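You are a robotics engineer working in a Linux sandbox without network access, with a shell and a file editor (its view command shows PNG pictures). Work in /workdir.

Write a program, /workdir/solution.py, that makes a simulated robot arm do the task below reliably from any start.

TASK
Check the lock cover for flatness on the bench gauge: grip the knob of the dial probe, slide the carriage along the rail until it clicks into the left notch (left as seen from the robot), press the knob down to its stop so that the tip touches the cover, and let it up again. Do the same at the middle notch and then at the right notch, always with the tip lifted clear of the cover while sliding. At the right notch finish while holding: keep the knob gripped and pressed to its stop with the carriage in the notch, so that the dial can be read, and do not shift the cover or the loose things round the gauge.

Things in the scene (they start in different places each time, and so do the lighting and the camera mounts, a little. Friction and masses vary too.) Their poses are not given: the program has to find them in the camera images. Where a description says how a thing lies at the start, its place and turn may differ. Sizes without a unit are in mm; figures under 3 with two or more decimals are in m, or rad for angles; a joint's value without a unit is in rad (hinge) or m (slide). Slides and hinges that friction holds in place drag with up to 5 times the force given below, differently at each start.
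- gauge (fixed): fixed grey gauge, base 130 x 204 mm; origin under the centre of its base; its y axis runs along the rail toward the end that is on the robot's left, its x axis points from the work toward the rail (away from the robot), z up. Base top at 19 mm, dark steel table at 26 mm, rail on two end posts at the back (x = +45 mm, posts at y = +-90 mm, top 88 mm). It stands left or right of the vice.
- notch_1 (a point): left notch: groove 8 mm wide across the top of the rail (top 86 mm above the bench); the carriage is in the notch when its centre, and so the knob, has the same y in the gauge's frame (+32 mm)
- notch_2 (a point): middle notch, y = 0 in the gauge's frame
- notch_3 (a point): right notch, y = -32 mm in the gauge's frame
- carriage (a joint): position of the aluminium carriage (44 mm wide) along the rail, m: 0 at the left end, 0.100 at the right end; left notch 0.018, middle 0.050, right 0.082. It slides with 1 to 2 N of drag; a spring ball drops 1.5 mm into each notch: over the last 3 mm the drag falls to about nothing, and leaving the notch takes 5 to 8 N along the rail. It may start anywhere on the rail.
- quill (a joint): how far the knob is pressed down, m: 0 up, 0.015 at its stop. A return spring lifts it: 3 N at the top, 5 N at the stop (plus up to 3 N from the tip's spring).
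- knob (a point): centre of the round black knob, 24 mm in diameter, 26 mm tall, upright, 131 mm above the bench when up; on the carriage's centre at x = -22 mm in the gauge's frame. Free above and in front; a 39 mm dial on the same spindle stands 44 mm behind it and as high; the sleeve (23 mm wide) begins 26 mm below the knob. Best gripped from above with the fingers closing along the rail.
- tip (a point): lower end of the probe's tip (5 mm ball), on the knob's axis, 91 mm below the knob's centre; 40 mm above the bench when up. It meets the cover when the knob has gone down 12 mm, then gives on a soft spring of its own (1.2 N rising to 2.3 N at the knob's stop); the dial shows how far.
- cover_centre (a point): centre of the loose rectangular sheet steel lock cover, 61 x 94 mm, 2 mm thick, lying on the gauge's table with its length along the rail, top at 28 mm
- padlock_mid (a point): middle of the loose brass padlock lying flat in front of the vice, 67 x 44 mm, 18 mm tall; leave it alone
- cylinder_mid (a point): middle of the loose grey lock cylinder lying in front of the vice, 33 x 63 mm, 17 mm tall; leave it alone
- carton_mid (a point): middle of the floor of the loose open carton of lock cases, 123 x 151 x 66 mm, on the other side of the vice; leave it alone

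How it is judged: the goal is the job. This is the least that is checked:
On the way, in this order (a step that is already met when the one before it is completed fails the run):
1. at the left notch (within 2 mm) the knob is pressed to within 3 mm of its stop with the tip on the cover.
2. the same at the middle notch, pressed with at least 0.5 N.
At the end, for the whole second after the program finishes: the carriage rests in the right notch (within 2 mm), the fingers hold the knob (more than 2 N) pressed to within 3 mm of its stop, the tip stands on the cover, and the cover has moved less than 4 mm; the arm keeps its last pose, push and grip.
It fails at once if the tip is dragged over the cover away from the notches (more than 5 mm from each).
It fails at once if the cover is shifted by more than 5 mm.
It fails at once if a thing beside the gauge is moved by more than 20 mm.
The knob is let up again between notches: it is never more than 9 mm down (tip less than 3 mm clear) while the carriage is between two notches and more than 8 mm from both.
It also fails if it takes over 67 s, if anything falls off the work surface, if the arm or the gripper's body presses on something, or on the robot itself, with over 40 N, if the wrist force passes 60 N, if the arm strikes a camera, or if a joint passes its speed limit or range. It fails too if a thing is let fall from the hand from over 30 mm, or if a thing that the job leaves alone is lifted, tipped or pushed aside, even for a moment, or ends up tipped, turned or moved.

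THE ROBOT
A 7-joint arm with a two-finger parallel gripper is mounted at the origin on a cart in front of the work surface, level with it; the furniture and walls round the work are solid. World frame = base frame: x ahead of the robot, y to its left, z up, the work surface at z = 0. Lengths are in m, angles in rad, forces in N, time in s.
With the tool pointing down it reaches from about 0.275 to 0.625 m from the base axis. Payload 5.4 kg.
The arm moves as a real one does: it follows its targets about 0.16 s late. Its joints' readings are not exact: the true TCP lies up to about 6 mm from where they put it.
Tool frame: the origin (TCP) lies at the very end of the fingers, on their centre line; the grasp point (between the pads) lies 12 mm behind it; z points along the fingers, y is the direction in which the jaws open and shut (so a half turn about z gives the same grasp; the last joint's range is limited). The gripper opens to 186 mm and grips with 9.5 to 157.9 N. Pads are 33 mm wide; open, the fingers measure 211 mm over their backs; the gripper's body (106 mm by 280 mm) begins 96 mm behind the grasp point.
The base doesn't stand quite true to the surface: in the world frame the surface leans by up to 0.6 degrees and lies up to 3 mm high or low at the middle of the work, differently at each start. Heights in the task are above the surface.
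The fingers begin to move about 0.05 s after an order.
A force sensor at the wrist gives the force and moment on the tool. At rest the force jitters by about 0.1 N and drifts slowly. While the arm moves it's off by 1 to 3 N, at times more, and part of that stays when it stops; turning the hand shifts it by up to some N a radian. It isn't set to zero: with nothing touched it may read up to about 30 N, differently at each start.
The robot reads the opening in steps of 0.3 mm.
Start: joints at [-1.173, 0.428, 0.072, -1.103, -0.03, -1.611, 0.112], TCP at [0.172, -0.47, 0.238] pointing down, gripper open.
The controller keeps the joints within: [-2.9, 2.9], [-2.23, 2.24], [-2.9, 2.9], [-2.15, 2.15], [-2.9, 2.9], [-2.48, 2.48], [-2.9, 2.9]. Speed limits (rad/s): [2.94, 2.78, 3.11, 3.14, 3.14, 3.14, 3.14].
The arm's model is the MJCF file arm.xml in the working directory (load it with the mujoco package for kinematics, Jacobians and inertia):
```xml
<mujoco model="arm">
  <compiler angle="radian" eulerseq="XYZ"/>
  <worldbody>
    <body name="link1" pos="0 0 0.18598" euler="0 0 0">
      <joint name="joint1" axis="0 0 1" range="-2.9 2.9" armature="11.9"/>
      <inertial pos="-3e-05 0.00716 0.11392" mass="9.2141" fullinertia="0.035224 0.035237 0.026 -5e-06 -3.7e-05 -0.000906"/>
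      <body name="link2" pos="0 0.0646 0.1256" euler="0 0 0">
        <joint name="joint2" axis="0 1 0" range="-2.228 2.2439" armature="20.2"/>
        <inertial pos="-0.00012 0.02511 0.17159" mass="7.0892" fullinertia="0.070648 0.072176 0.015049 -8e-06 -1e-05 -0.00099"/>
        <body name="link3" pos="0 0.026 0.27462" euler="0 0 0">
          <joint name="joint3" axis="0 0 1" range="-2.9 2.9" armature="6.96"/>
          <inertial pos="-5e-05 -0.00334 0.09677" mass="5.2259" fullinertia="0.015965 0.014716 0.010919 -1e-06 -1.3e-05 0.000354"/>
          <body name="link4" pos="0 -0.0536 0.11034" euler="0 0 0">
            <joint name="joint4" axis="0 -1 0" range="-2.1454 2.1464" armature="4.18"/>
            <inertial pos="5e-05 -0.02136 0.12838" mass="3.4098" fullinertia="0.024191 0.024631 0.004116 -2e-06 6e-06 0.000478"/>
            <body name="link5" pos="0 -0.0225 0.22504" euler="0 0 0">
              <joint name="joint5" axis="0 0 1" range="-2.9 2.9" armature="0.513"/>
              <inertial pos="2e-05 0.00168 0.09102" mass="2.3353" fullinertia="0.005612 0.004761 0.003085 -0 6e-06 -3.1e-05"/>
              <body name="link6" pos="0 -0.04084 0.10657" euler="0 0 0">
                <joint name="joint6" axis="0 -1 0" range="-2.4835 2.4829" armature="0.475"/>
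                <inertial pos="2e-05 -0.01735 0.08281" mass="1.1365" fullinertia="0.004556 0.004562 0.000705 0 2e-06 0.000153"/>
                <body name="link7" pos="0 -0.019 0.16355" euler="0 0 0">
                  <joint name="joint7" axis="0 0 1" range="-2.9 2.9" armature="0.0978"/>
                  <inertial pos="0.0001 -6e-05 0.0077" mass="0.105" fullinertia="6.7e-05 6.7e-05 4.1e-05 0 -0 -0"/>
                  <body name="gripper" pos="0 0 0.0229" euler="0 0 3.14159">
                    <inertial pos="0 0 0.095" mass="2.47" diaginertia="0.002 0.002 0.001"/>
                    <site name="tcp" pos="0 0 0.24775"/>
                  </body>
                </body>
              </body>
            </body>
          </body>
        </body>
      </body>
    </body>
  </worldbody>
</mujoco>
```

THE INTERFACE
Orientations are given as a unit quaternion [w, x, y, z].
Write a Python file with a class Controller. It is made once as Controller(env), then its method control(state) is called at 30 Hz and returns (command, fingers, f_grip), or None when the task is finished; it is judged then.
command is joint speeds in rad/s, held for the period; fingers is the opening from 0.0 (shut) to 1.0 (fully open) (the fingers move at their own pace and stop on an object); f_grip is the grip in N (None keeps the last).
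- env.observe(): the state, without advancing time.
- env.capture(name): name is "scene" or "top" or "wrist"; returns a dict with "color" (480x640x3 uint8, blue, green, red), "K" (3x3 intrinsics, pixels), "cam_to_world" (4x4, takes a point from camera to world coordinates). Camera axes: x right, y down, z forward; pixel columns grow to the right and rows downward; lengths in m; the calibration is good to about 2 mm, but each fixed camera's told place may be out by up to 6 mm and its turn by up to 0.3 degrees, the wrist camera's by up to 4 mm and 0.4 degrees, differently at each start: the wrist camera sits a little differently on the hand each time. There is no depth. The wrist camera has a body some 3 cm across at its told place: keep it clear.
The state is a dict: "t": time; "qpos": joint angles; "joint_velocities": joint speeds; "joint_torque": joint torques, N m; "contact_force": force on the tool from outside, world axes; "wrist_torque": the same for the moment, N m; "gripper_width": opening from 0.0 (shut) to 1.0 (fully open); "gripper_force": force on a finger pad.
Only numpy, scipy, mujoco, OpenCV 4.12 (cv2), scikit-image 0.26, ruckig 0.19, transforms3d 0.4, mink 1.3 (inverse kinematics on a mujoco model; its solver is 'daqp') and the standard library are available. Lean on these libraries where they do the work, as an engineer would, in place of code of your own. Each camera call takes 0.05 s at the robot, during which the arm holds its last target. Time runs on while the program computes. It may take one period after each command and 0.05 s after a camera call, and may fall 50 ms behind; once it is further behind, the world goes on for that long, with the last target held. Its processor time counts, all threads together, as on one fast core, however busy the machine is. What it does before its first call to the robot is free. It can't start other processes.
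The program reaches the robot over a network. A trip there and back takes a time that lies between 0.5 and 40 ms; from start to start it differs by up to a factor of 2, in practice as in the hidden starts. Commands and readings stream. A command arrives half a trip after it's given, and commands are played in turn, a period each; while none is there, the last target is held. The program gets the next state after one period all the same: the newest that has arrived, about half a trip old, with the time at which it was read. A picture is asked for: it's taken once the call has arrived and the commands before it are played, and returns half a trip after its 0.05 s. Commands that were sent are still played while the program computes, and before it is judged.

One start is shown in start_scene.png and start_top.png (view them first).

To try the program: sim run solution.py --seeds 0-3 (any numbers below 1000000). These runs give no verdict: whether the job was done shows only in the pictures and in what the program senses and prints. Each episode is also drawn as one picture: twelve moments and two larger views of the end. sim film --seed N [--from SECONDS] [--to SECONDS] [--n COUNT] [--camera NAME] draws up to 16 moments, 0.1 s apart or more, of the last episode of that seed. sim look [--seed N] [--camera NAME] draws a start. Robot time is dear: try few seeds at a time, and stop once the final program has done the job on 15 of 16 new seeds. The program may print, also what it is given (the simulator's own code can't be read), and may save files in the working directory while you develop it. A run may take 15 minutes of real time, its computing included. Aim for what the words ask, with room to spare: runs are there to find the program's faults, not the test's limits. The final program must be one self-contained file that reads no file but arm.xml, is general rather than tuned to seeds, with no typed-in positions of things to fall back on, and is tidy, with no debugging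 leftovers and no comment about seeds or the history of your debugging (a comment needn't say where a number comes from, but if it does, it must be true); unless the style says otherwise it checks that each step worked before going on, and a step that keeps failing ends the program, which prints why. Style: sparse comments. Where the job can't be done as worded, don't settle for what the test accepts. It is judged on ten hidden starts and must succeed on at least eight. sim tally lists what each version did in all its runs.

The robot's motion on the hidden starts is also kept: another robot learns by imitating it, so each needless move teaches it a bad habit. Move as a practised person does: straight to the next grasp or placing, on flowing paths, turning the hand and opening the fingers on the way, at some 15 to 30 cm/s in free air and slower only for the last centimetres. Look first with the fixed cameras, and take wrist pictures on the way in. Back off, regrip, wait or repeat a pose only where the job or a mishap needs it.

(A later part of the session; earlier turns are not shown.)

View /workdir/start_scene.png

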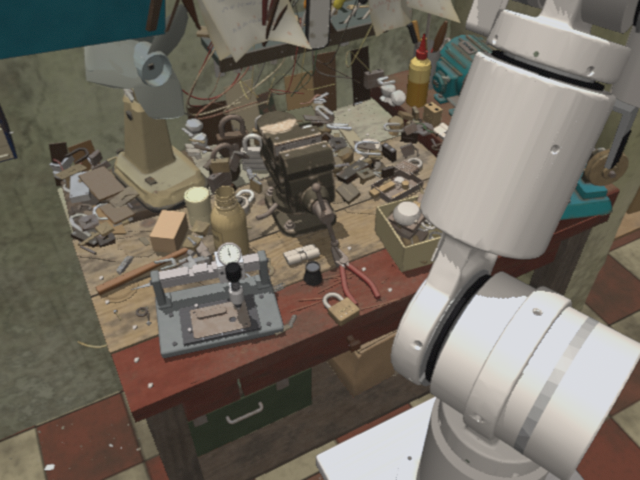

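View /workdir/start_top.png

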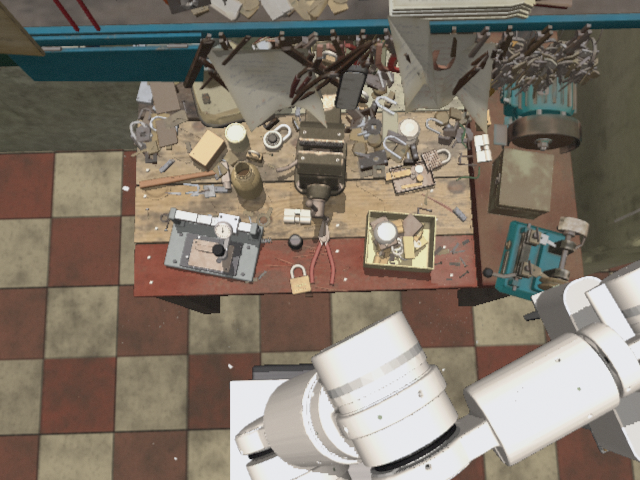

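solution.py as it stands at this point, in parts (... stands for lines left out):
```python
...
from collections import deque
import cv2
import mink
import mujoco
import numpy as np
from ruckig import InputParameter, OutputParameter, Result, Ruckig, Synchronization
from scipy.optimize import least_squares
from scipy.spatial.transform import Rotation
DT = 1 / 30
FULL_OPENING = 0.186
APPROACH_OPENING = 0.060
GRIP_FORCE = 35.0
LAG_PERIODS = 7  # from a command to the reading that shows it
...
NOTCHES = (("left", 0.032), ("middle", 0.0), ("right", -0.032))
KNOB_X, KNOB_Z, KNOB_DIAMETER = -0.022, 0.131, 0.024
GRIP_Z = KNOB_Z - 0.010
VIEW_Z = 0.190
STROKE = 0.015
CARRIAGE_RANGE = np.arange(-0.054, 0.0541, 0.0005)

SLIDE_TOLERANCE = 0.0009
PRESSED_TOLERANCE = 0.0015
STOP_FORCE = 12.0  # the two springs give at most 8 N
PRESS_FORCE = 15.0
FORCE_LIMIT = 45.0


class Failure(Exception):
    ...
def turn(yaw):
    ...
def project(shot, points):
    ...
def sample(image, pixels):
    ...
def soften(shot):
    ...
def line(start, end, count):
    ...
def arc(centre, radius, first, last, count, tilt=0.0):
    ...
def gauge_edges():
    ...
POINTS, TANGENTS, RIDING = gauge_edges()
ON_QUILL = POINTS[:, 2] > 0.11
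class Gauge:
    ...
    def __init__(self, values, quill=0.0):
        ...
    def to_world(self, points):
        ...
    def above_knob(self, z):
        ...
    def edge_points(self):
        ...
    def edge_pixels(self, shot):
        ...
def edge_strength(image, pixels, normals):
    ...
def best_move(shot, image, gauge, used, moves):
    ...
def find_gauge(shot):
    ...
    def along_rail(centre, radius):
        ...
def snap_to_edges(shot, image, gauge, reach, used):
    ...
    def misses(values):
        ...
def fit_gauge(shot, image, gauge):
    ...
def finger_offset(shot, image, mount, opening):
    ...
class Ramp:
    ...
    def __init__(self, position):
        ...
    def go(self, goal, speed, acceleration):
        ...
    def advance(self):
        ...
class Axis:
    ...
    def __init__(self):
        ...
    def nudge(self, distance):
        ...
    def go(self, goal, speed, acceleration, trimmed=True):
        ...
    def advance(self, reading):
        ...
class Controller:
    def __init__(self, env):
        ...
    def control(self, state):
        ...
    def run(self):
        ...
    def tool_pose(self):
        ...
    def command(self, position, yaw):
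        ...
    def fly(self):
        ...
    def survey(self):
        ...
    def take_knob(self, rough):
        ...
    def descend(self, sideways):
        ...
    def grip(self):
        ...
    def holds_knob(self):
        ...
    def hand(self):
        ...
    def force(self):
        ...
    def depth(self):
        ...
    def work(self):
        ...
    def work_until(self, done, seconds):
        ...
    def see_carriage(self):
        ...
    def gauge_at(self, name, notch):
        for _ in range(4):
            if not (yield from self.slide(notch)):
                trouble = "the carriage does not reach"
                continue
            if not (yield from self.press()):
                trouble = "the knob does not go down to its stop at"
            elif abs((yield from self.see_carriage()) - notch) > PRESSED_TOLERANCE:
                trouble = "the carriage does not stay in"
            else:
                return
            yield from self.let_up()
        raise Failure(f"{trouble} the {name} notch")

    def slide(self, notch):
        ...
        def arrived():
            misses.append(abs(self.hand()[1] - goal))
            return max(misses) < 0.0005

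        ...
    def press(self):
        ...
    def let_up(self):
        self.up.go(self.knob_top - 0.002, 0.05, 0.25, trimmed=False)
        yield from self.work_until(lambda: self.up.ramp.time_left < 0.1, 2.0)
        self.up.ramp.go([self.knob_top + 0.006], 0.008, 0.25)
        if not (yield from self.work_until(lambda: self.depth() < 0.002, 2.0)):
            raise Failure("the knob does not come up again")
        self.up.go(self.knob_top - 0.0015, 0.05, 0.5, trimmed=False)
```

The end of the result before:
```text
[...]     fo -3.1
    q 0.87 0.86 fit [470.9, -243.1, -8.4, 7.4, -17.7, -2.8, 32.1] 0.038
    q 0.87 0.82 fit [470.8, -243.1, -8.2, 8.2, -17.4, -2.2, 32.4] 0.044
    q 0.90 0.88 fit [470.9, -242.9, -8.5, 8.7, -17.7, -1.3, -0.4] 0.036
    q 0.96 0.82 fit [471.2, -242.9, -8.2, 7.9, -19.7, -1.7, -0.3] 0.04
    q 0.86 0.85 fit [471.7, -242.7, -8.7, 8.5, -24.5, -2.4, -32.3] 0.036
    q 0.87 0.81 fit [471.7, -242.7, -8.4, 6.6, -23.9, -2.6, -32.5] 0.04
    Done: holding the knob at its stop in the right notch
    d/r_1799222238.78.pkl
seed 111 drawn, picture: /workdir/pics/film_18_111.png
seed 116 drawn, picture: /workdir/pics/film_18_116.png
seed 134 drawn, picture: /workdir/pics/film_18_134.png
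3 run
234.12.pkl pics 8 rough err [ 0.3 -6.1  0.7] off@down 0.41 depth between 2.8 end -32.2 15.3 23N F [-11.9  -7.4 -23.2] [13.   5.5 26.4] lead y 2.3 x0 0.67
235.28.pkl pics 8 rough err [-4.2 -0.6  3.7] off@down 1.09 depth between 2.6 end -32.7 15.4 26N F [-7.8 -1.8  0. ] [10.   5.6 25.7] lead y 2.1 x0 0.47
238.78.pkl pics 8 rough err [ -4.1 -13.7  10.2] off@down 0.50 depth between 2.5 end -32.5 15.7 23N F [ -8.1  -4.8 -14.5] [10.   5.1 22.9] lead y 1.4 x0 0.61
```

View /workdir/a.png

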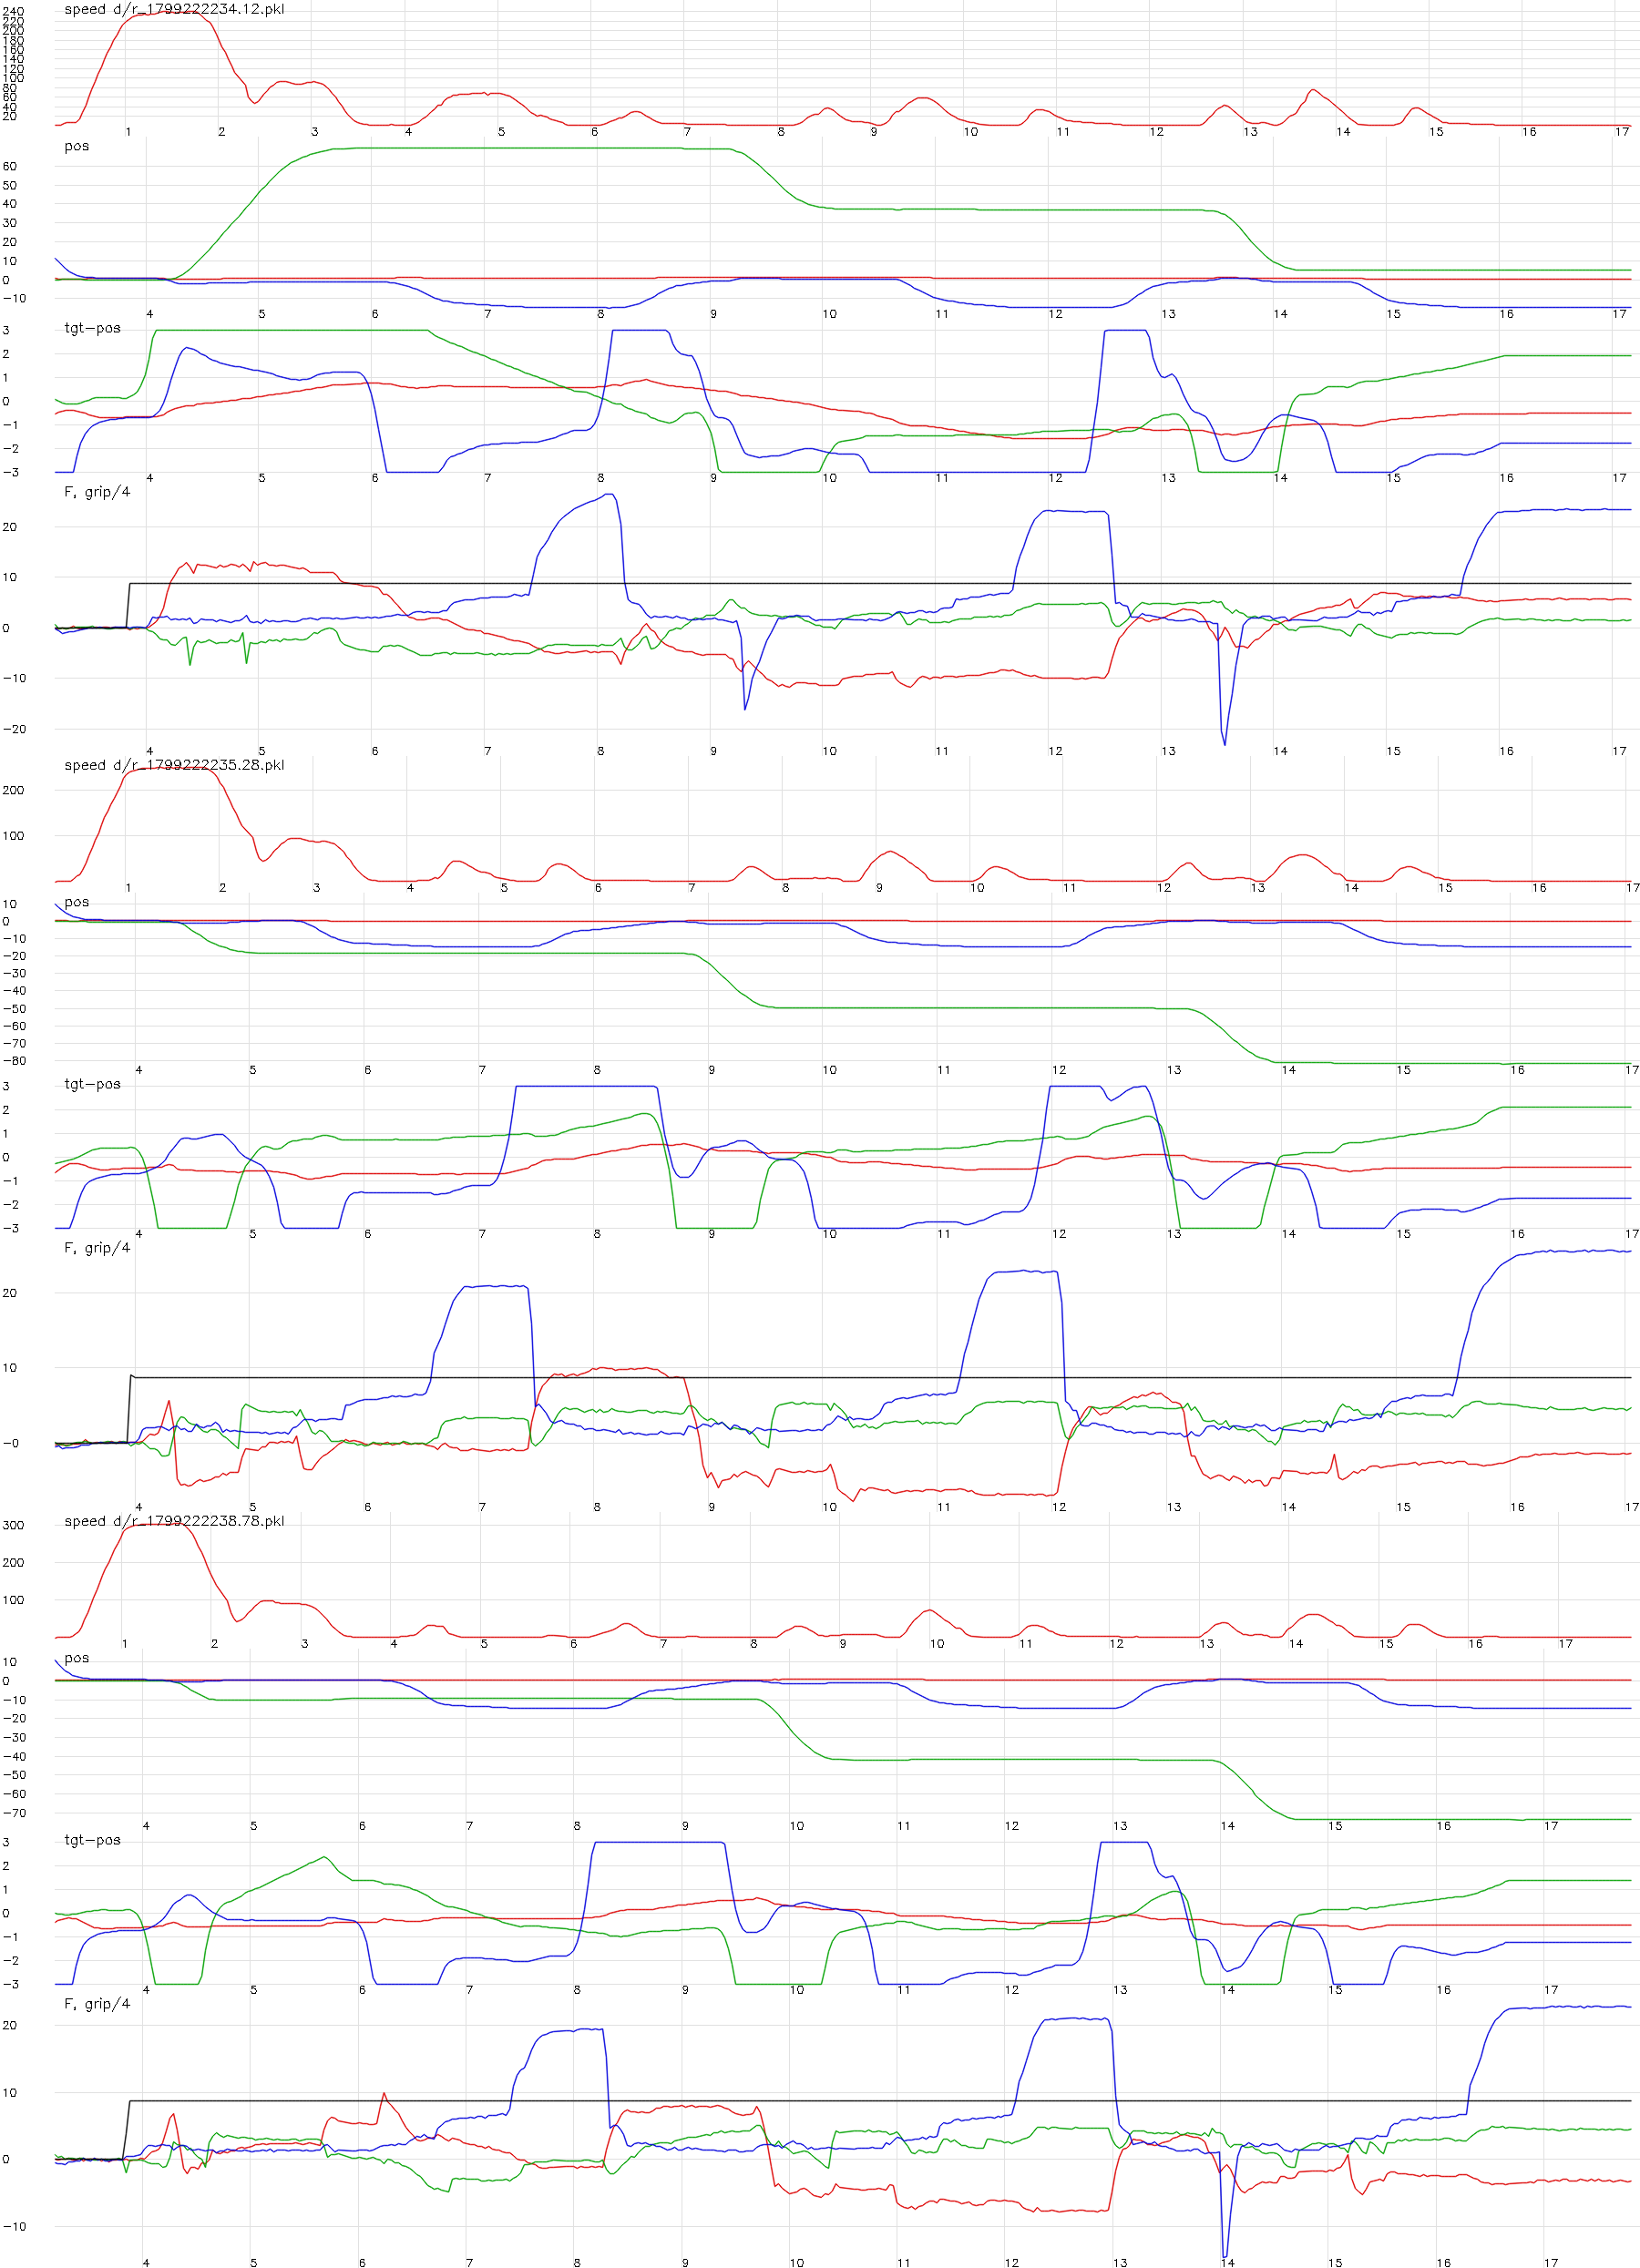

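```bash
cd /workdir; python - <<'E'
s=open('solution.py').read()
def rep(a,b):
    global s
    assert s.count(a)==1,a
    s=s.replace(a,b)
rep("        self.up.go(self.knob_top - 0.0015, 0.05, 0.5, trimmed=False)\n","        # The hand bobs when the slide begins, so it keeps a little below the upper stop.\n        self.up.go(self.knob_top - 0.0023, 0.05, 0.5, trimmed=False)\n")
rep("max(misses) < 0.0005","max(misses) < 0.0006")
rep("SLIDE_TOLERANCE = 0.0009","SLIDE_TOLERANCE = 0.001")
rep('''            elif abs((yield from self.see_carriage()) - notch) > PRESSED_TOLERANCE:
                trouble = "the carriage does not stay in"
            else:
                return
''','''            elif abs(miss := (yield from self.see_carriage()) - notch) > PRESSED_TOLERANCE:
                trouble = "the carriage does not stay in"
            else:
                print(f"Pressed with {self.force()[2]:.0f} N, {1000 * miss:+.1f} mm from the {name} notch")
                return
''')
open('solution.py','w').write(s)
E
cat > cv.py <<'E'
from solution import *
import pickle,glob
rows=[]
for f in sorted(glob.glob('d/r_*')+glob.glob('d/old/r_17992221*')):
    d=pickle.load(open(f,'rb'));g=Gauge(d['g']);W=[s for s in d['shots'] if s['name']=='wrist'];r=[];E=[]
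    for s,q in ((W[1],0),(W[-1],.015)):
        fit=fit_gauge(s,soften(s),Gauge([*g.values[:6],g.carriage if q==0 else -.032],q))
        X,Y=np.meshgrid(np.arange(.03,-.07,-.0004),np.arange(.07,-.07,-.0004),indexing='ij')
        im=sample(s['color'],project(s,fit.to_world(np.stack([X,Y,0*X+.028],-1))));im[::25,::3]=(255,0,0);im[::3,::25]=(255,0,0);r.append(im)
    rows.append(np.vstack(r))
cv2.imwrite('a.png',np.hstack(rows[:6]))
E
python cv.py; cat solution.py
```

View /workdir/a.png

```text
"""Check the lock cover on the bench gauge: press the dial probe at each of the three notches."""
from collections import deque

import cv2
import mink
import mujoco
import numpy as np
from ruckig import InputParameter, OutputParameter, Result, Ruckig, Synchronization
from scipy.optimize import least_squares
from scipy.spatial.transform import Rotation

DT = 1 / 30
FULL_OPENING = 0.186
APPROACH_OPENING = 0.060
GRIP_FORCE = 35.0
LAG_PERIODS = 7  # from a command to the reading that shows it

# Gauge frame, m.
NOTCHES = (("left", 0.032), ("middle", 0.0), ("right", -0.032))
KNOB_X, KNOB_Z, KNOB_DIAMETER = -0.022, 0.131, 0.024
GRIP_Z = KNOB_Z - 0.010
VIEW_Z = 0.190
STROKE = 0.015
CARRIAGE_RANGE = np.arange(-0.054, 0.0541, 0.0005)

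SLIDE_TOLERANCE = 0.001
PRESSED_TOLERANCE = 0.0015
STOP_FORCE = 12.0  # the two springs give at most 8 N
PRESS_FORCE = 15.0
FORCE_LIMIT = 45.0


class Failure(Exception):
    pass


def turn(yaw):
    return Rotation.from_euler("z", yaw).as_matrix()


def project(shot, points):
    pose = shot["cam_to_world"]
    rays = (points - pose[:3, 3]) @ pose[:3, :3] @ shot["K"].T
    return rays[..., :2] / rays[..., 2:]


def sample(image, pixels):
    return cv2.remap(image, pixels.astype(np.float32), None, cv2.INTER_LINEAR,
                     borderMode=cv2.BORDER_REPLICATE)


def soften(shot):
    """Blurred square root of the picture, which evens out contrast in light and shade."""
    return cv2.GaussianBlur(np.sqrt(shot["color"].astype(np.float32)), (0, 0), 0.7)


def line(start, end, count):
    along = np.subtract(end, start)
    return np.linspace(start, end, count), np.tile(along / np.linalg.norm(along), (count, 1))


def arc(centre, radius, first, last, count, tilt=0.0):
    angle = np.radians(np.linspace(first, last, count))[:, None]
    u, v = np.array([np.cos(tilt), 0, np.sin(tilt)]), np.array([0, 1, 0])
    return centre + radius * (np.cos(angle) * u + np.sin(angle) * v), np.cos(angle) * v - np.sin(angle) * u


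def gauge_edges():
    """Points and tangents of the gauge's edges, and which of them ride on the carriage."""
    fixed, riding = [], []
    for s in (1, -1):
        fixed += [line((0.065, s * 0.003, 0.019), (0.065, s * 0.095, 0.019), 12),  # base
                  line((-0.058, s * 0.102, 0.019), (0.020, s * 0.102, 0.019), 14),
                  line((-0.065, s * 0.070, 0.019), (-0.065, s * 0.097, 0.019), 6),
                  line((-0.050, s * 0.065, 0.026), (0.012, s * 0.065, 0.026), 8),  # table
                  line((0.036, s * 0.003, 0.086), (0.036, s * 0.080, 0.086), 12),  # rail
                  line((0.054, s * 0.003, 0.086), (0.054, s * 0.080, 0.086), 12),
                  line((0.038, s * 0.084, 0.087), (0.052, s * 0.084, 0.087), 10)]
        riding += [line((0.056, s * 0.022, 0.0987), (0.061, s * 0.022, 0.0987), 4),  # carriage
                   line((0.028, s * 0.022, 0.0987), (0.034, s * 0.022, 0.0987), 4),
                   arc((0.0553, s * 0.016, 0.0997), 0.003, 0, 315, 8)]  # its screws
    riding += [line((0.0634, -0.018, 0.0987), (0.0634, 0.018, 0.0987), 6),
               arc((KNOB_X, 0, 0.1425), 0.0124, 80, 280, 16),
               arc((0.0199, 0, 0.133), 0.0176, 110, 250, 14, tilt=0.7),  # dial
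               arc((0.0192, 0, 0.1327), 0.0017, 60, 300, 6, tilt=0.7)]  # its hub
    points, tangents = (np.vstack(part) for part in zip(*fixed, *riding))
    return points, tangents, np.arange(len(points)) >= sum(len(p) for p, _ in fixed)


POINTS, TANGENTS, RIDING = gauge_edges()
ON_QUILL = POINTS[:, 2] > 0.11


class Gauge:
    """Origin, roll, pitch and yaw of the gauge, and the carriage's y in its frame."""

    def __init__(self, values, quill=0.0):
        self.values, self.quill = np.array(values, float), quill
        self.origin, self.yaw, self.carriage = self.values[:3], self.values[5], self.values[6]
        self.axes = Rotation.from_euler("xyz", self.values[3:6]).as_matrix()

    def to_world(self, points):
        return np.asarray(points) @ self.axes.T + self.origin

    def above_knob(self, z):
        return self.to_world([KNOB_X, self.carriage, z])

    def edge_points(self):
        return self.to_world(POINTS + np.outer(RIDING, [0, self.carriage, 0])
                             - np.outer(ON_QUILL, [0, 0, self.quill]))

    def edge_pixels(self, shot):
        """Where the edge points lie in the picture, and the edges' normals there."""
        points = self.edge_points()
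        pixels = project(shot, points)
        along = project(shot, points + 1e-3 * TANGENTS @ self.axes.T) - pixels
        return pixels, along[:, ::-1] * [1, -1] / np.linalg.norm(along, axis=1, keepdims=True)


def edge_strength(image, pixels, normals):
    step = 0.75 * normals[:, None]
    return np.linalg.norm(sample(image, pixels + step) - sample(image, pixels - step), axis=2)


def best_move(shot, image, gauge, used, moves):
    """Index of the translation that lays most of the used edge points on edges in the picture."""
    pixels = project(shot, gauge.edge_points()[used, None] + moves)
    normals = gauge.edge_pixels(shot)[1][used]
    return np.minimum(edge_strength(image, pixels, normals), 1.5).sum(0).argmax()


def find_gauge(shot):
    """Rough pose from an overhead picture: a cool grey rectangle on the warm-coloured bench."""
    cell = 0.003
    xs, ys = np.arange(0.15, 0.75, cell), np.arange(-0.55, 0.55, cell)
    plane = np.stack(np.meshgrid(xs, ys, [0.019], indexing="ij"), -1)[:, :, 0]
    blue, _, red = cv2.split(sample(shot["color"], project(shot, plane)).astype(np.float32))
    cool = (blue - red) / (blue + red + 10)
    grey = np.clip((cool + 0.12) / 0.07, 0, 1) * (cool < 0.2)
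    span = np.arange(-48, 49) * cell
    window = np.stack(np.meshgrid(span, span, [0.0], indexing="ij"), -1)[:, :, 0]
    found = []
    for yaw in np.radians(np.arange(-45, 46, 3)):
        u, v, _ = np.moveaxis(window @ turn(yaw), -1, 0)
        outside = np.maximum(abs(u) - 0.065, abs(v) - 0.102)
        base = (outside < 0) & ((abs(u + 0.015) > 0.035) | (abs(v) > 0.05))
        bench = (outside > 0) & (outside < 0.015) & (u < 0.04)
        score = cv2.filter2D(grey, -1, base / base.sum() - bench / bench.sum(),
                             borderType=cv2.BORDER_CONSTANT)
        i, j = np.unravel_index(score.argmax(), score.shape)
        found.append((score[i, j], xs[i], ys[j], yaw))
    score, x, y, yaw = max(found)
    if score < 0.4:
        return None

    gauge = Gauge([x, y, 0, 0, 0, yaw, 0])
    brightness = shot["color"].mean(2).astype(np.float32)

    def along_rail(centre, radius):
        disc = np.vstack([arc(centre, k * radius, 0, 340, 18)[0] for k in (0.4, 0.7, 1)])
        discs = disc + np.outer(CARRIAGE_RANGE, [0, 1, 0])[:, None]
        return sample(brightness, project(shot, gauge.to_world(discs))).mean(1)

    dial, knob = along_rail((0.020, 0, 0.135), 0.015), along_rail((KNOB_X, 0, 0.140), 0.011)
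    return Gauge([x, y, 0, 0, 0, yaw, CARRIAGE_RANGE[(dial - 2 * knob).argmax()]])


def snap_to_edges(shot, image, gauge, reach, used):
    """Fit the used edge points to edges within reach pixels; also returns which of them match."""
    pixels, normals = gauge.edge_pixels(shot)
    offsets = np.arange(-reach, reach + 0.1, 0.25)
    strength = edge_strength(image, pixels[:, None] + offsets[:, None] * normals[:, None], normals)
    nearest = (strength * np.exp(-0.5 * (offsets / reach) ** 2)).argmax(1)
    edges = pixels + offsets[nearest, None] * normals
    seen = used & (strength.max(1) > 0.3)

    def misses(values):
        return ((project(shot, Gauge(values, gauge.quill).edge_points()) - edges) * normals).sum(1)

    values = least_squares(lambda v: np.r_[misses(v)[seen], v[3:5] / 0.01, v[6] - gauge.carriage],
                           gauge.values, loss="soft_l1", f_scale=reach / 8,
                           x_scale=[1, 1, 1, 10, 10, 10, 1], max_nfev=6).x
    return Gauge(values, gauge.quill), seen & (abs(misses(values)) < 0.8)


def fit_gauge(shot, image, gauge):
    """Refine a guess with a wrist picture, frame first, then carriage; None if too few edges match."""
    coarse = cv2.GaussianBlur(image, (0, 0), 1.2) * 2
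    span = np.arange(-0.027, 0.0271, 0.0015)
    moves = np.stack(np.meshgrid(span, span, [0.0]), -1).reshape(-1, 3)
    frame = ~RIDING & ~((POINTS[:, 0] > 0.03) & (abs(POINTS[:, 1] - gauge.carriage) < 0.028))
    move = moves[best_move(shot, coarse, gauge, frame, moves)]
    gauge = Gauge(gauge.values + [*move, 0, 0, 0, 0], gauge.quill)
    for reach in (7, 4):
        gauge, _ = snap_to_edges(shot, image, gauge, reach, frame)

    moves = np.outer(CARRIAGE_RANGE - gauge.carriage, gauge.axes[:, 1])
    carriage = CARRIAGE_RANGE[best_move(shot, coarse, gauge, RIDING, moves)]
    gauge = Gauge([*gauge.values[:6], carriage], gauge.quill)
    for reach in (3, 2):
        gauge, matched = snap_to_edges(shot, image, gauge, reach, frame | RIDING)
    return gauge if min(matched[frame].mean(), matched[RIDING].mean()) > 0.55 else None


def finger_offset(shot, image, mount, opening):
    """How far off centre along the tool's y the fingers appear, which is the camera's mounting error."""
    in_tool = {"K": shot["K"], "cam_to_world": mount}
    offsets = np.arange(-0.008, 0.0081, 0.0001)
    brightness = image.mean(2)
    contrasts = []
    for s in (1, -1):
        y = s * (opening / 2 + 0.0014)  # where the black pad meets the grey finger
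        points, _ = line((0.0125, y, -0.004), (0.0165, y, -0.030), 16)
        pixels = project(in_tool, points[:, None] + np.outer(offsets, [0, 1, 0]))
        finger, pad = sample(brightness, pixels + [s, 0]), sample(brightness, pixels - [s, 0])
        contrasts.append(((finger - pad) / (pad + 1)).mean(0))
    pairs = np.minimum.outer(*contrasts) + 0.5 * np.add.outer(*contrasts)
    pairs[abs(np.subtract.outer(offsets, offsets)) > 0.003] = -np.inf
    return offsets[list(np.unravel_index(pairs.argmax(), pairs.shape))].mean()


class Ramp:
    """Jerk-limited motion of a few coordinates, whose goal may change on the way."""

    def __init__(self, position):
        count = len(position)
        self.planner, self.plan, self.out = Ruckig(count, DT), InputParameter(count), OutputParameter(count)
        self.plan.synchronization = Synchronization.Phase
        self.plan.current_position = list(position)
        self.position, self.time_left = np.array(position, float), 0.0

    def go(self, goal, speed, acceleration):
        self.plan.target_position = list(goal)
        self.plan.max_velocity = list(np.broadcast_to(speed, len(goal)))
        self.plan.max_acceleration = list(np.broadcast_to(acceleration, len(goal)))
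        self.plan.max_jerk = [6 * a for a in self.plan.max_acceleration]
        self.time_left = np.inf

    def advance(self):
        if self.time_left > 0:
            working = self.planner.update(self.plan, self.out) == Result.Working
            self.out.pass_to_input(self.plan)
            self.position = np.array(self.out.new_position)
            self.time_left = self.out.trajectory.duration - self.out.time if working else 0.0
        return self.position


class Axis:
    """One direction of the hand on the knob: a ramp plus a trim that makes up for the joints' friction."""

    def __init__(self):
        self.sent = deque([0.0] * LAG_PERIODS, maxlen=LAG_PERIODS)
        self.nudge(0.0)

    def nudge(self, distance):
        self.ramp, self.trim, self.trim_in = Ramp([self.sent[-1] + distance]), 0.0, np.inf

    def go(self, goal, speed, acceleration, trimmed=True):
        self.nudge(0.0)
        self.ramp.go([goal], speed, acceleration)
        if trimmed:
            self.trim_in = LAG_PERIODS + 3

    def advance(self, reading):
        planned = self.ramp.advance()[0]
        self.trim_in -= 1
        if self.trim_in < 0:
            error = self.sent[0] - reading - self.trim
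            speed = abs(planned + self.trim - self.sent[0]) / (LAG_PERIODS * DT)
            gain = 0.3 / (1 + (speed / 0.015) ** 2)  # at speed the error is mostly lag
            self.trim = np.clip(self.trim + gain * (error - np.clip(error, -1e-4, 1e-4)), -0.01, 0.01)
        self.sent.append(planned + self.trim)
        return self.sent[-1]


class Controller:
    def __init__(self, env):
        self.env = env
        model = mujoco.MjModel.from_xml_path("arm.xml")
        self.target, self.reading = mink.Configuration(model), mink.Configuration(model)
        self.tool_task = mink.FrameTask("tcp", "site", position_cost=1.0, orientation_cost=0.5)
        self.elbow_task = mink.PostureTask(model, cost=[0, 0, 0.1, 0, 0, 0, 0])
        self.limits = [mink.ConfigurationLimit(model),
                       mink.VelocityLimit(model, {model.joint(i).name: 1.5 for i in range(model.njnt)})]

        self.state = env.observe()
        self.target.update(self.state["qpos"])
        self.elbow_task.set_target(self.state["qpos"])
        start = self.tool_pose()
        self.level = Ramp([*start[:2, 3], np.arctan2(start[1, 0], start[0, 0])])
        self.height = Ramp([start[2, 3]])
        self.opening = FULL_OPENING
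        self.forces = deque([self.state["contact_force"]], maxlen=4)
        self.job = self.run()

    def control(self, state):
        self.state = state
        self.forces.append(state["contact_force"])
        try:
            return next(self.job, None)
        except Failure as reason:
            print(f"Stopped: {reason}")
            return None

    def run(self):
        rough = self.survey()
        self.mount = np.linalg.inv(self.tool_pose()) @ self.env.capture("wrist")["cam_to_world"]
        yield from self.take_knob(rough)
        for name, notch in NOTCHES:
            yield from self.gauge_at(name, notch)
            if name != "right":
                yield from self.let_up()
        print("Done: holding the knob at its stop in the right notch")

    def tool_pose(self):
        self.reading.update(self.state["qpos"])
        return self.reading.get_transform_frame_to_world("tcp", "site").as_matrix()

    def command(self, position, yaw):
        pointing_down = mink.SO3.from_matrix(turn(yaw) @ np.diag([1.0, -1.0, -1.0]))
        self.tool_task.set_target(mink.SE3.from_rotation_and_translation(pointing_down, position))
        speeds = mink.solve_ik(self.target, [self.tool_task, self.elbow_task], DT, "daqp", 1e-6,
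                               limits=self.limits)
        self.target.integrate_inplace(speeds, DT)
        return speeds, self.opening / FULL_OPENING, GRIP_FORCE

    def fly(self):
        x, y, yaw = self.level.advance()
        return self.command(np.array([x, y, *self.height.advance()]), yaw)

    def survey(self):
        for _ in range(3):
            gauge = find_gauge(self.env.capture("top"))
            if gauge is not None:
                return gauge
        raise Failure("the gauge is not in the top camera's picture")

    def take_knob(self, rough):
        self.opening = APPROACH_OPENING
        self.level.go([*rough.above_knob(VIEW_Z)[:2], rough.yaw], (0.25, 0.26, 1.0), (0.5, 0.5, 2.0))
        while self.level.time_left > 0.9:
            yield self.fly()
        self.height.go([VIEW_Z - 0.015], 0.07, 0.3)
        while self.level.time_left > 0.08:
            yield self.fly()

        for _ in range(3):
            shot = self.env.capture("wrist")
            image = soften(shot)
            self.gauge = fit_gauge(shot, image, rough)
            if self.gauge is None:
                trouble = "the gauge is not recognised in the wrist camera's picture"
            elif not (yield from self.descend(finger_offset(shot, image, self.mount, APPROACH_OPENING))):
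                trouble = "the fingers struck something on the way down to the knob"
            elif not (yield from self.grip()):
                trouble = "the fingers did not close on the knob"
            else:
                return
            self.opening = APPROACH_OPENING
            self.height.go([VIEW_Z], 0.1, 0.4)
            for _ in range(35):
                yield self.fly()
        raise Failure(trouble)

    def descend(self, sideways):
        rail = self.gauge.axes[:, 1]
        self.frame = np.column_stack([np.cross(rail, [0, 0, 1]), rail, [0, 0, 1]])
        self.anchor = self.gauge.above_knob(GRIP_Z) + sideways * rail
        self.level.go([*self.anchor[:2], self.gauge.yaw], (0.1, 0.1, 0.5), (0.5, 0.5, 2.0))
        self.height.go([self.anchor[2]], 0.09, 0.3)
        self.force_zero = np.mean(self.forces, 0)
        while self.level.time_left > 0 or self.height.time_left > 0:
            if np.linalg.norm(self.force()) > 15:
                return False
            yield self.fly()
        return True

    def grip(self):
        for opening in np.linspace(APPROACH_OPENING, KNOB_DIAMETER + 0.006, 8):
            self.opening = opening
            yield self.fly()
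        self.force_zero = np.mean(self.forces, 0)
        for _ in range(30):
            self.opening = max(self.opening - 0.002, 0.0)
            yield self.fly()
            if self.holds_knob():
                self.opening = 0.0
                self.across, self.along, self.up = Axis(), Axis(), Axis()
                self.knob_top = self.hand()[2]
                self.carriage_at_anchor = self.gauge.carriage
                return True
        return False

    def holds_knob(self):
        width = self.state["gripper_width"] * FULL_OPENING
        return abs(width - KNOB_DIAMETER) < 0.004 and self.state["gripper_force"] > 0.5 * GRIP_FORCE

    def hand(self):
        """The hand's place across the rail, along it and up, from where it took the knob."""
        return (self.tool_pose()[:3, 3] - self.anchor) @ self.frame

    def force(self):
        return (self.state["contact_force"] - self.force_zero) @ self.frame

    def depth(self):
        return self.knob_top - self.hand()[2]

    def work(self):
        """One period with the knob in hand."""
        if not self.holds_knob():
            raise Failure("the knob slipped from the fingers")
        force = self.force()
        if np.linalg.norm(force) > FORCE_LIMIT:
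            raise Failure(f"the knob resists with {np.linalg.norm(force):.0f} N")
        if force[2] < STOP_FORCE:  # give way across the rail, and when pulling at the upper stop
            self.across.trim += 1.2e-4 * DT * (force[0] - np.clip(force[0], -3, 3))
            self.up.trim += 3e-4 * DT * min(force[2] + 3, 0)
        offset = [axis.advance(at) for axis, at in zip((self.across, self.along, self.up), self.hand())]
        return self.command(self.anchor + self.frame @ offset, self.gauge.yaw)

    def work_until(self, done, seconds):
        for _ in range(round(seconds / DT)):
            if done():
                return True
            yield self.work()
        return False

    def see_carriage(self):
        guess = Gauge([*self.gauge.values[:6], self.carriage_at_anchor + self.hand()[1]], self.depth())
        for _ in range(3):
            shot = self.env.capture("wrist")
            fit = fit_gauge(shot, soften(shot), guess)
            yield self.work()
            if fit is not None:
                self.carriage_at_anchor = fit.carriage - self.hand()[1]
                return fit.carriage
        raise Failure("the carriage is not recognised in the wrist camera's picture")

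    def gauge_at(self, name, notch):
        for _ in range(4):
            if not (yield from self.slide(notch)):
                trouble = "the carriage does not reach"
                continue
            if not (yield from self.press()):
                trouble = "the knob does not go down to its stop at"
            elif abs(miss := (yield from self.see_carriage()) - notch) > PRESSED_TOLERANCE:
                trouble = "the carriage does not stay in"
            else:
                print(f"Pressed with {self.force()[2]:.0f} N, {1000 * miss:+.1f} mm from the {name} notch")
                return
            yield from self.let_up()
        raise Failure(f"{trouble} the {name} notch")

    def slide(self, notch):
        goal = notch - self.carriage_at_anchor
        self.along.go(goal, 0.07, 0.2)
        misses = deque([np.inf], maxlen=3)

        def arrived():
            misses.append(abs(self.hand()[1] - goal))
            return max(misses) < 0.0006

        yield from self.work_until(arrived, 3.5)
        carriage = yield from self.see_carriage()
        self.along.ramp.go([notch - self.carriage_at_anchor], 0.07, 0.2)
        return abs(carriage - notch) < SLIDE_TOLERANCE

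    def press(self):
        self.up.go(self.knob_top - STROKE + 0.001, 0.035, 0.2)
        yield from self.work_until(lambda: self.up.ramp.time_left < 0.1, 2.0)
        self.up.ramp.go([self.knob_top - STROKE - 0.005], 0.003, 0.2)
        if not (yield from self.work_until(lambda: self.force()[2] > STOP_FORCE, 3.0)):
            return False
        self.up.nudge(0.0004)  # takes back most of what is already under way
        for _ in range(10):
            self.up.nudge(2.5e-4 * DT * (self.force()[2] - PRESS_FORCE))
            yield self.work()
        if self.depth() < STROKE - 0.0015 or self.force()[2] < 0.75 * STOP_FORCE:
            return False
        self.knob_top = self.hand()[2] + STROKE
        return True

    def let_up(self):
        self.up.go(self.knob_top - 0.002, 0.05, 0.25, trimmed=False)
        yield from self.work_until(lambda: self.up.ramp.time_left < 0.1, 2.0)
        self.up.ramp.go([self.knob_top + 0.006], 0.008, 0.25)
        if not (yield from self.work_until(lambda: self.depth() < 0.002, 2.0)):
            raise Failure("the knob does not come up again")
        # The hand bobs when the slide begins, so it keeps a little below the upper stop.
        self.up.go(self.knob_top - 0.0023, 0.05, 0.5, trimmed=False)
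```

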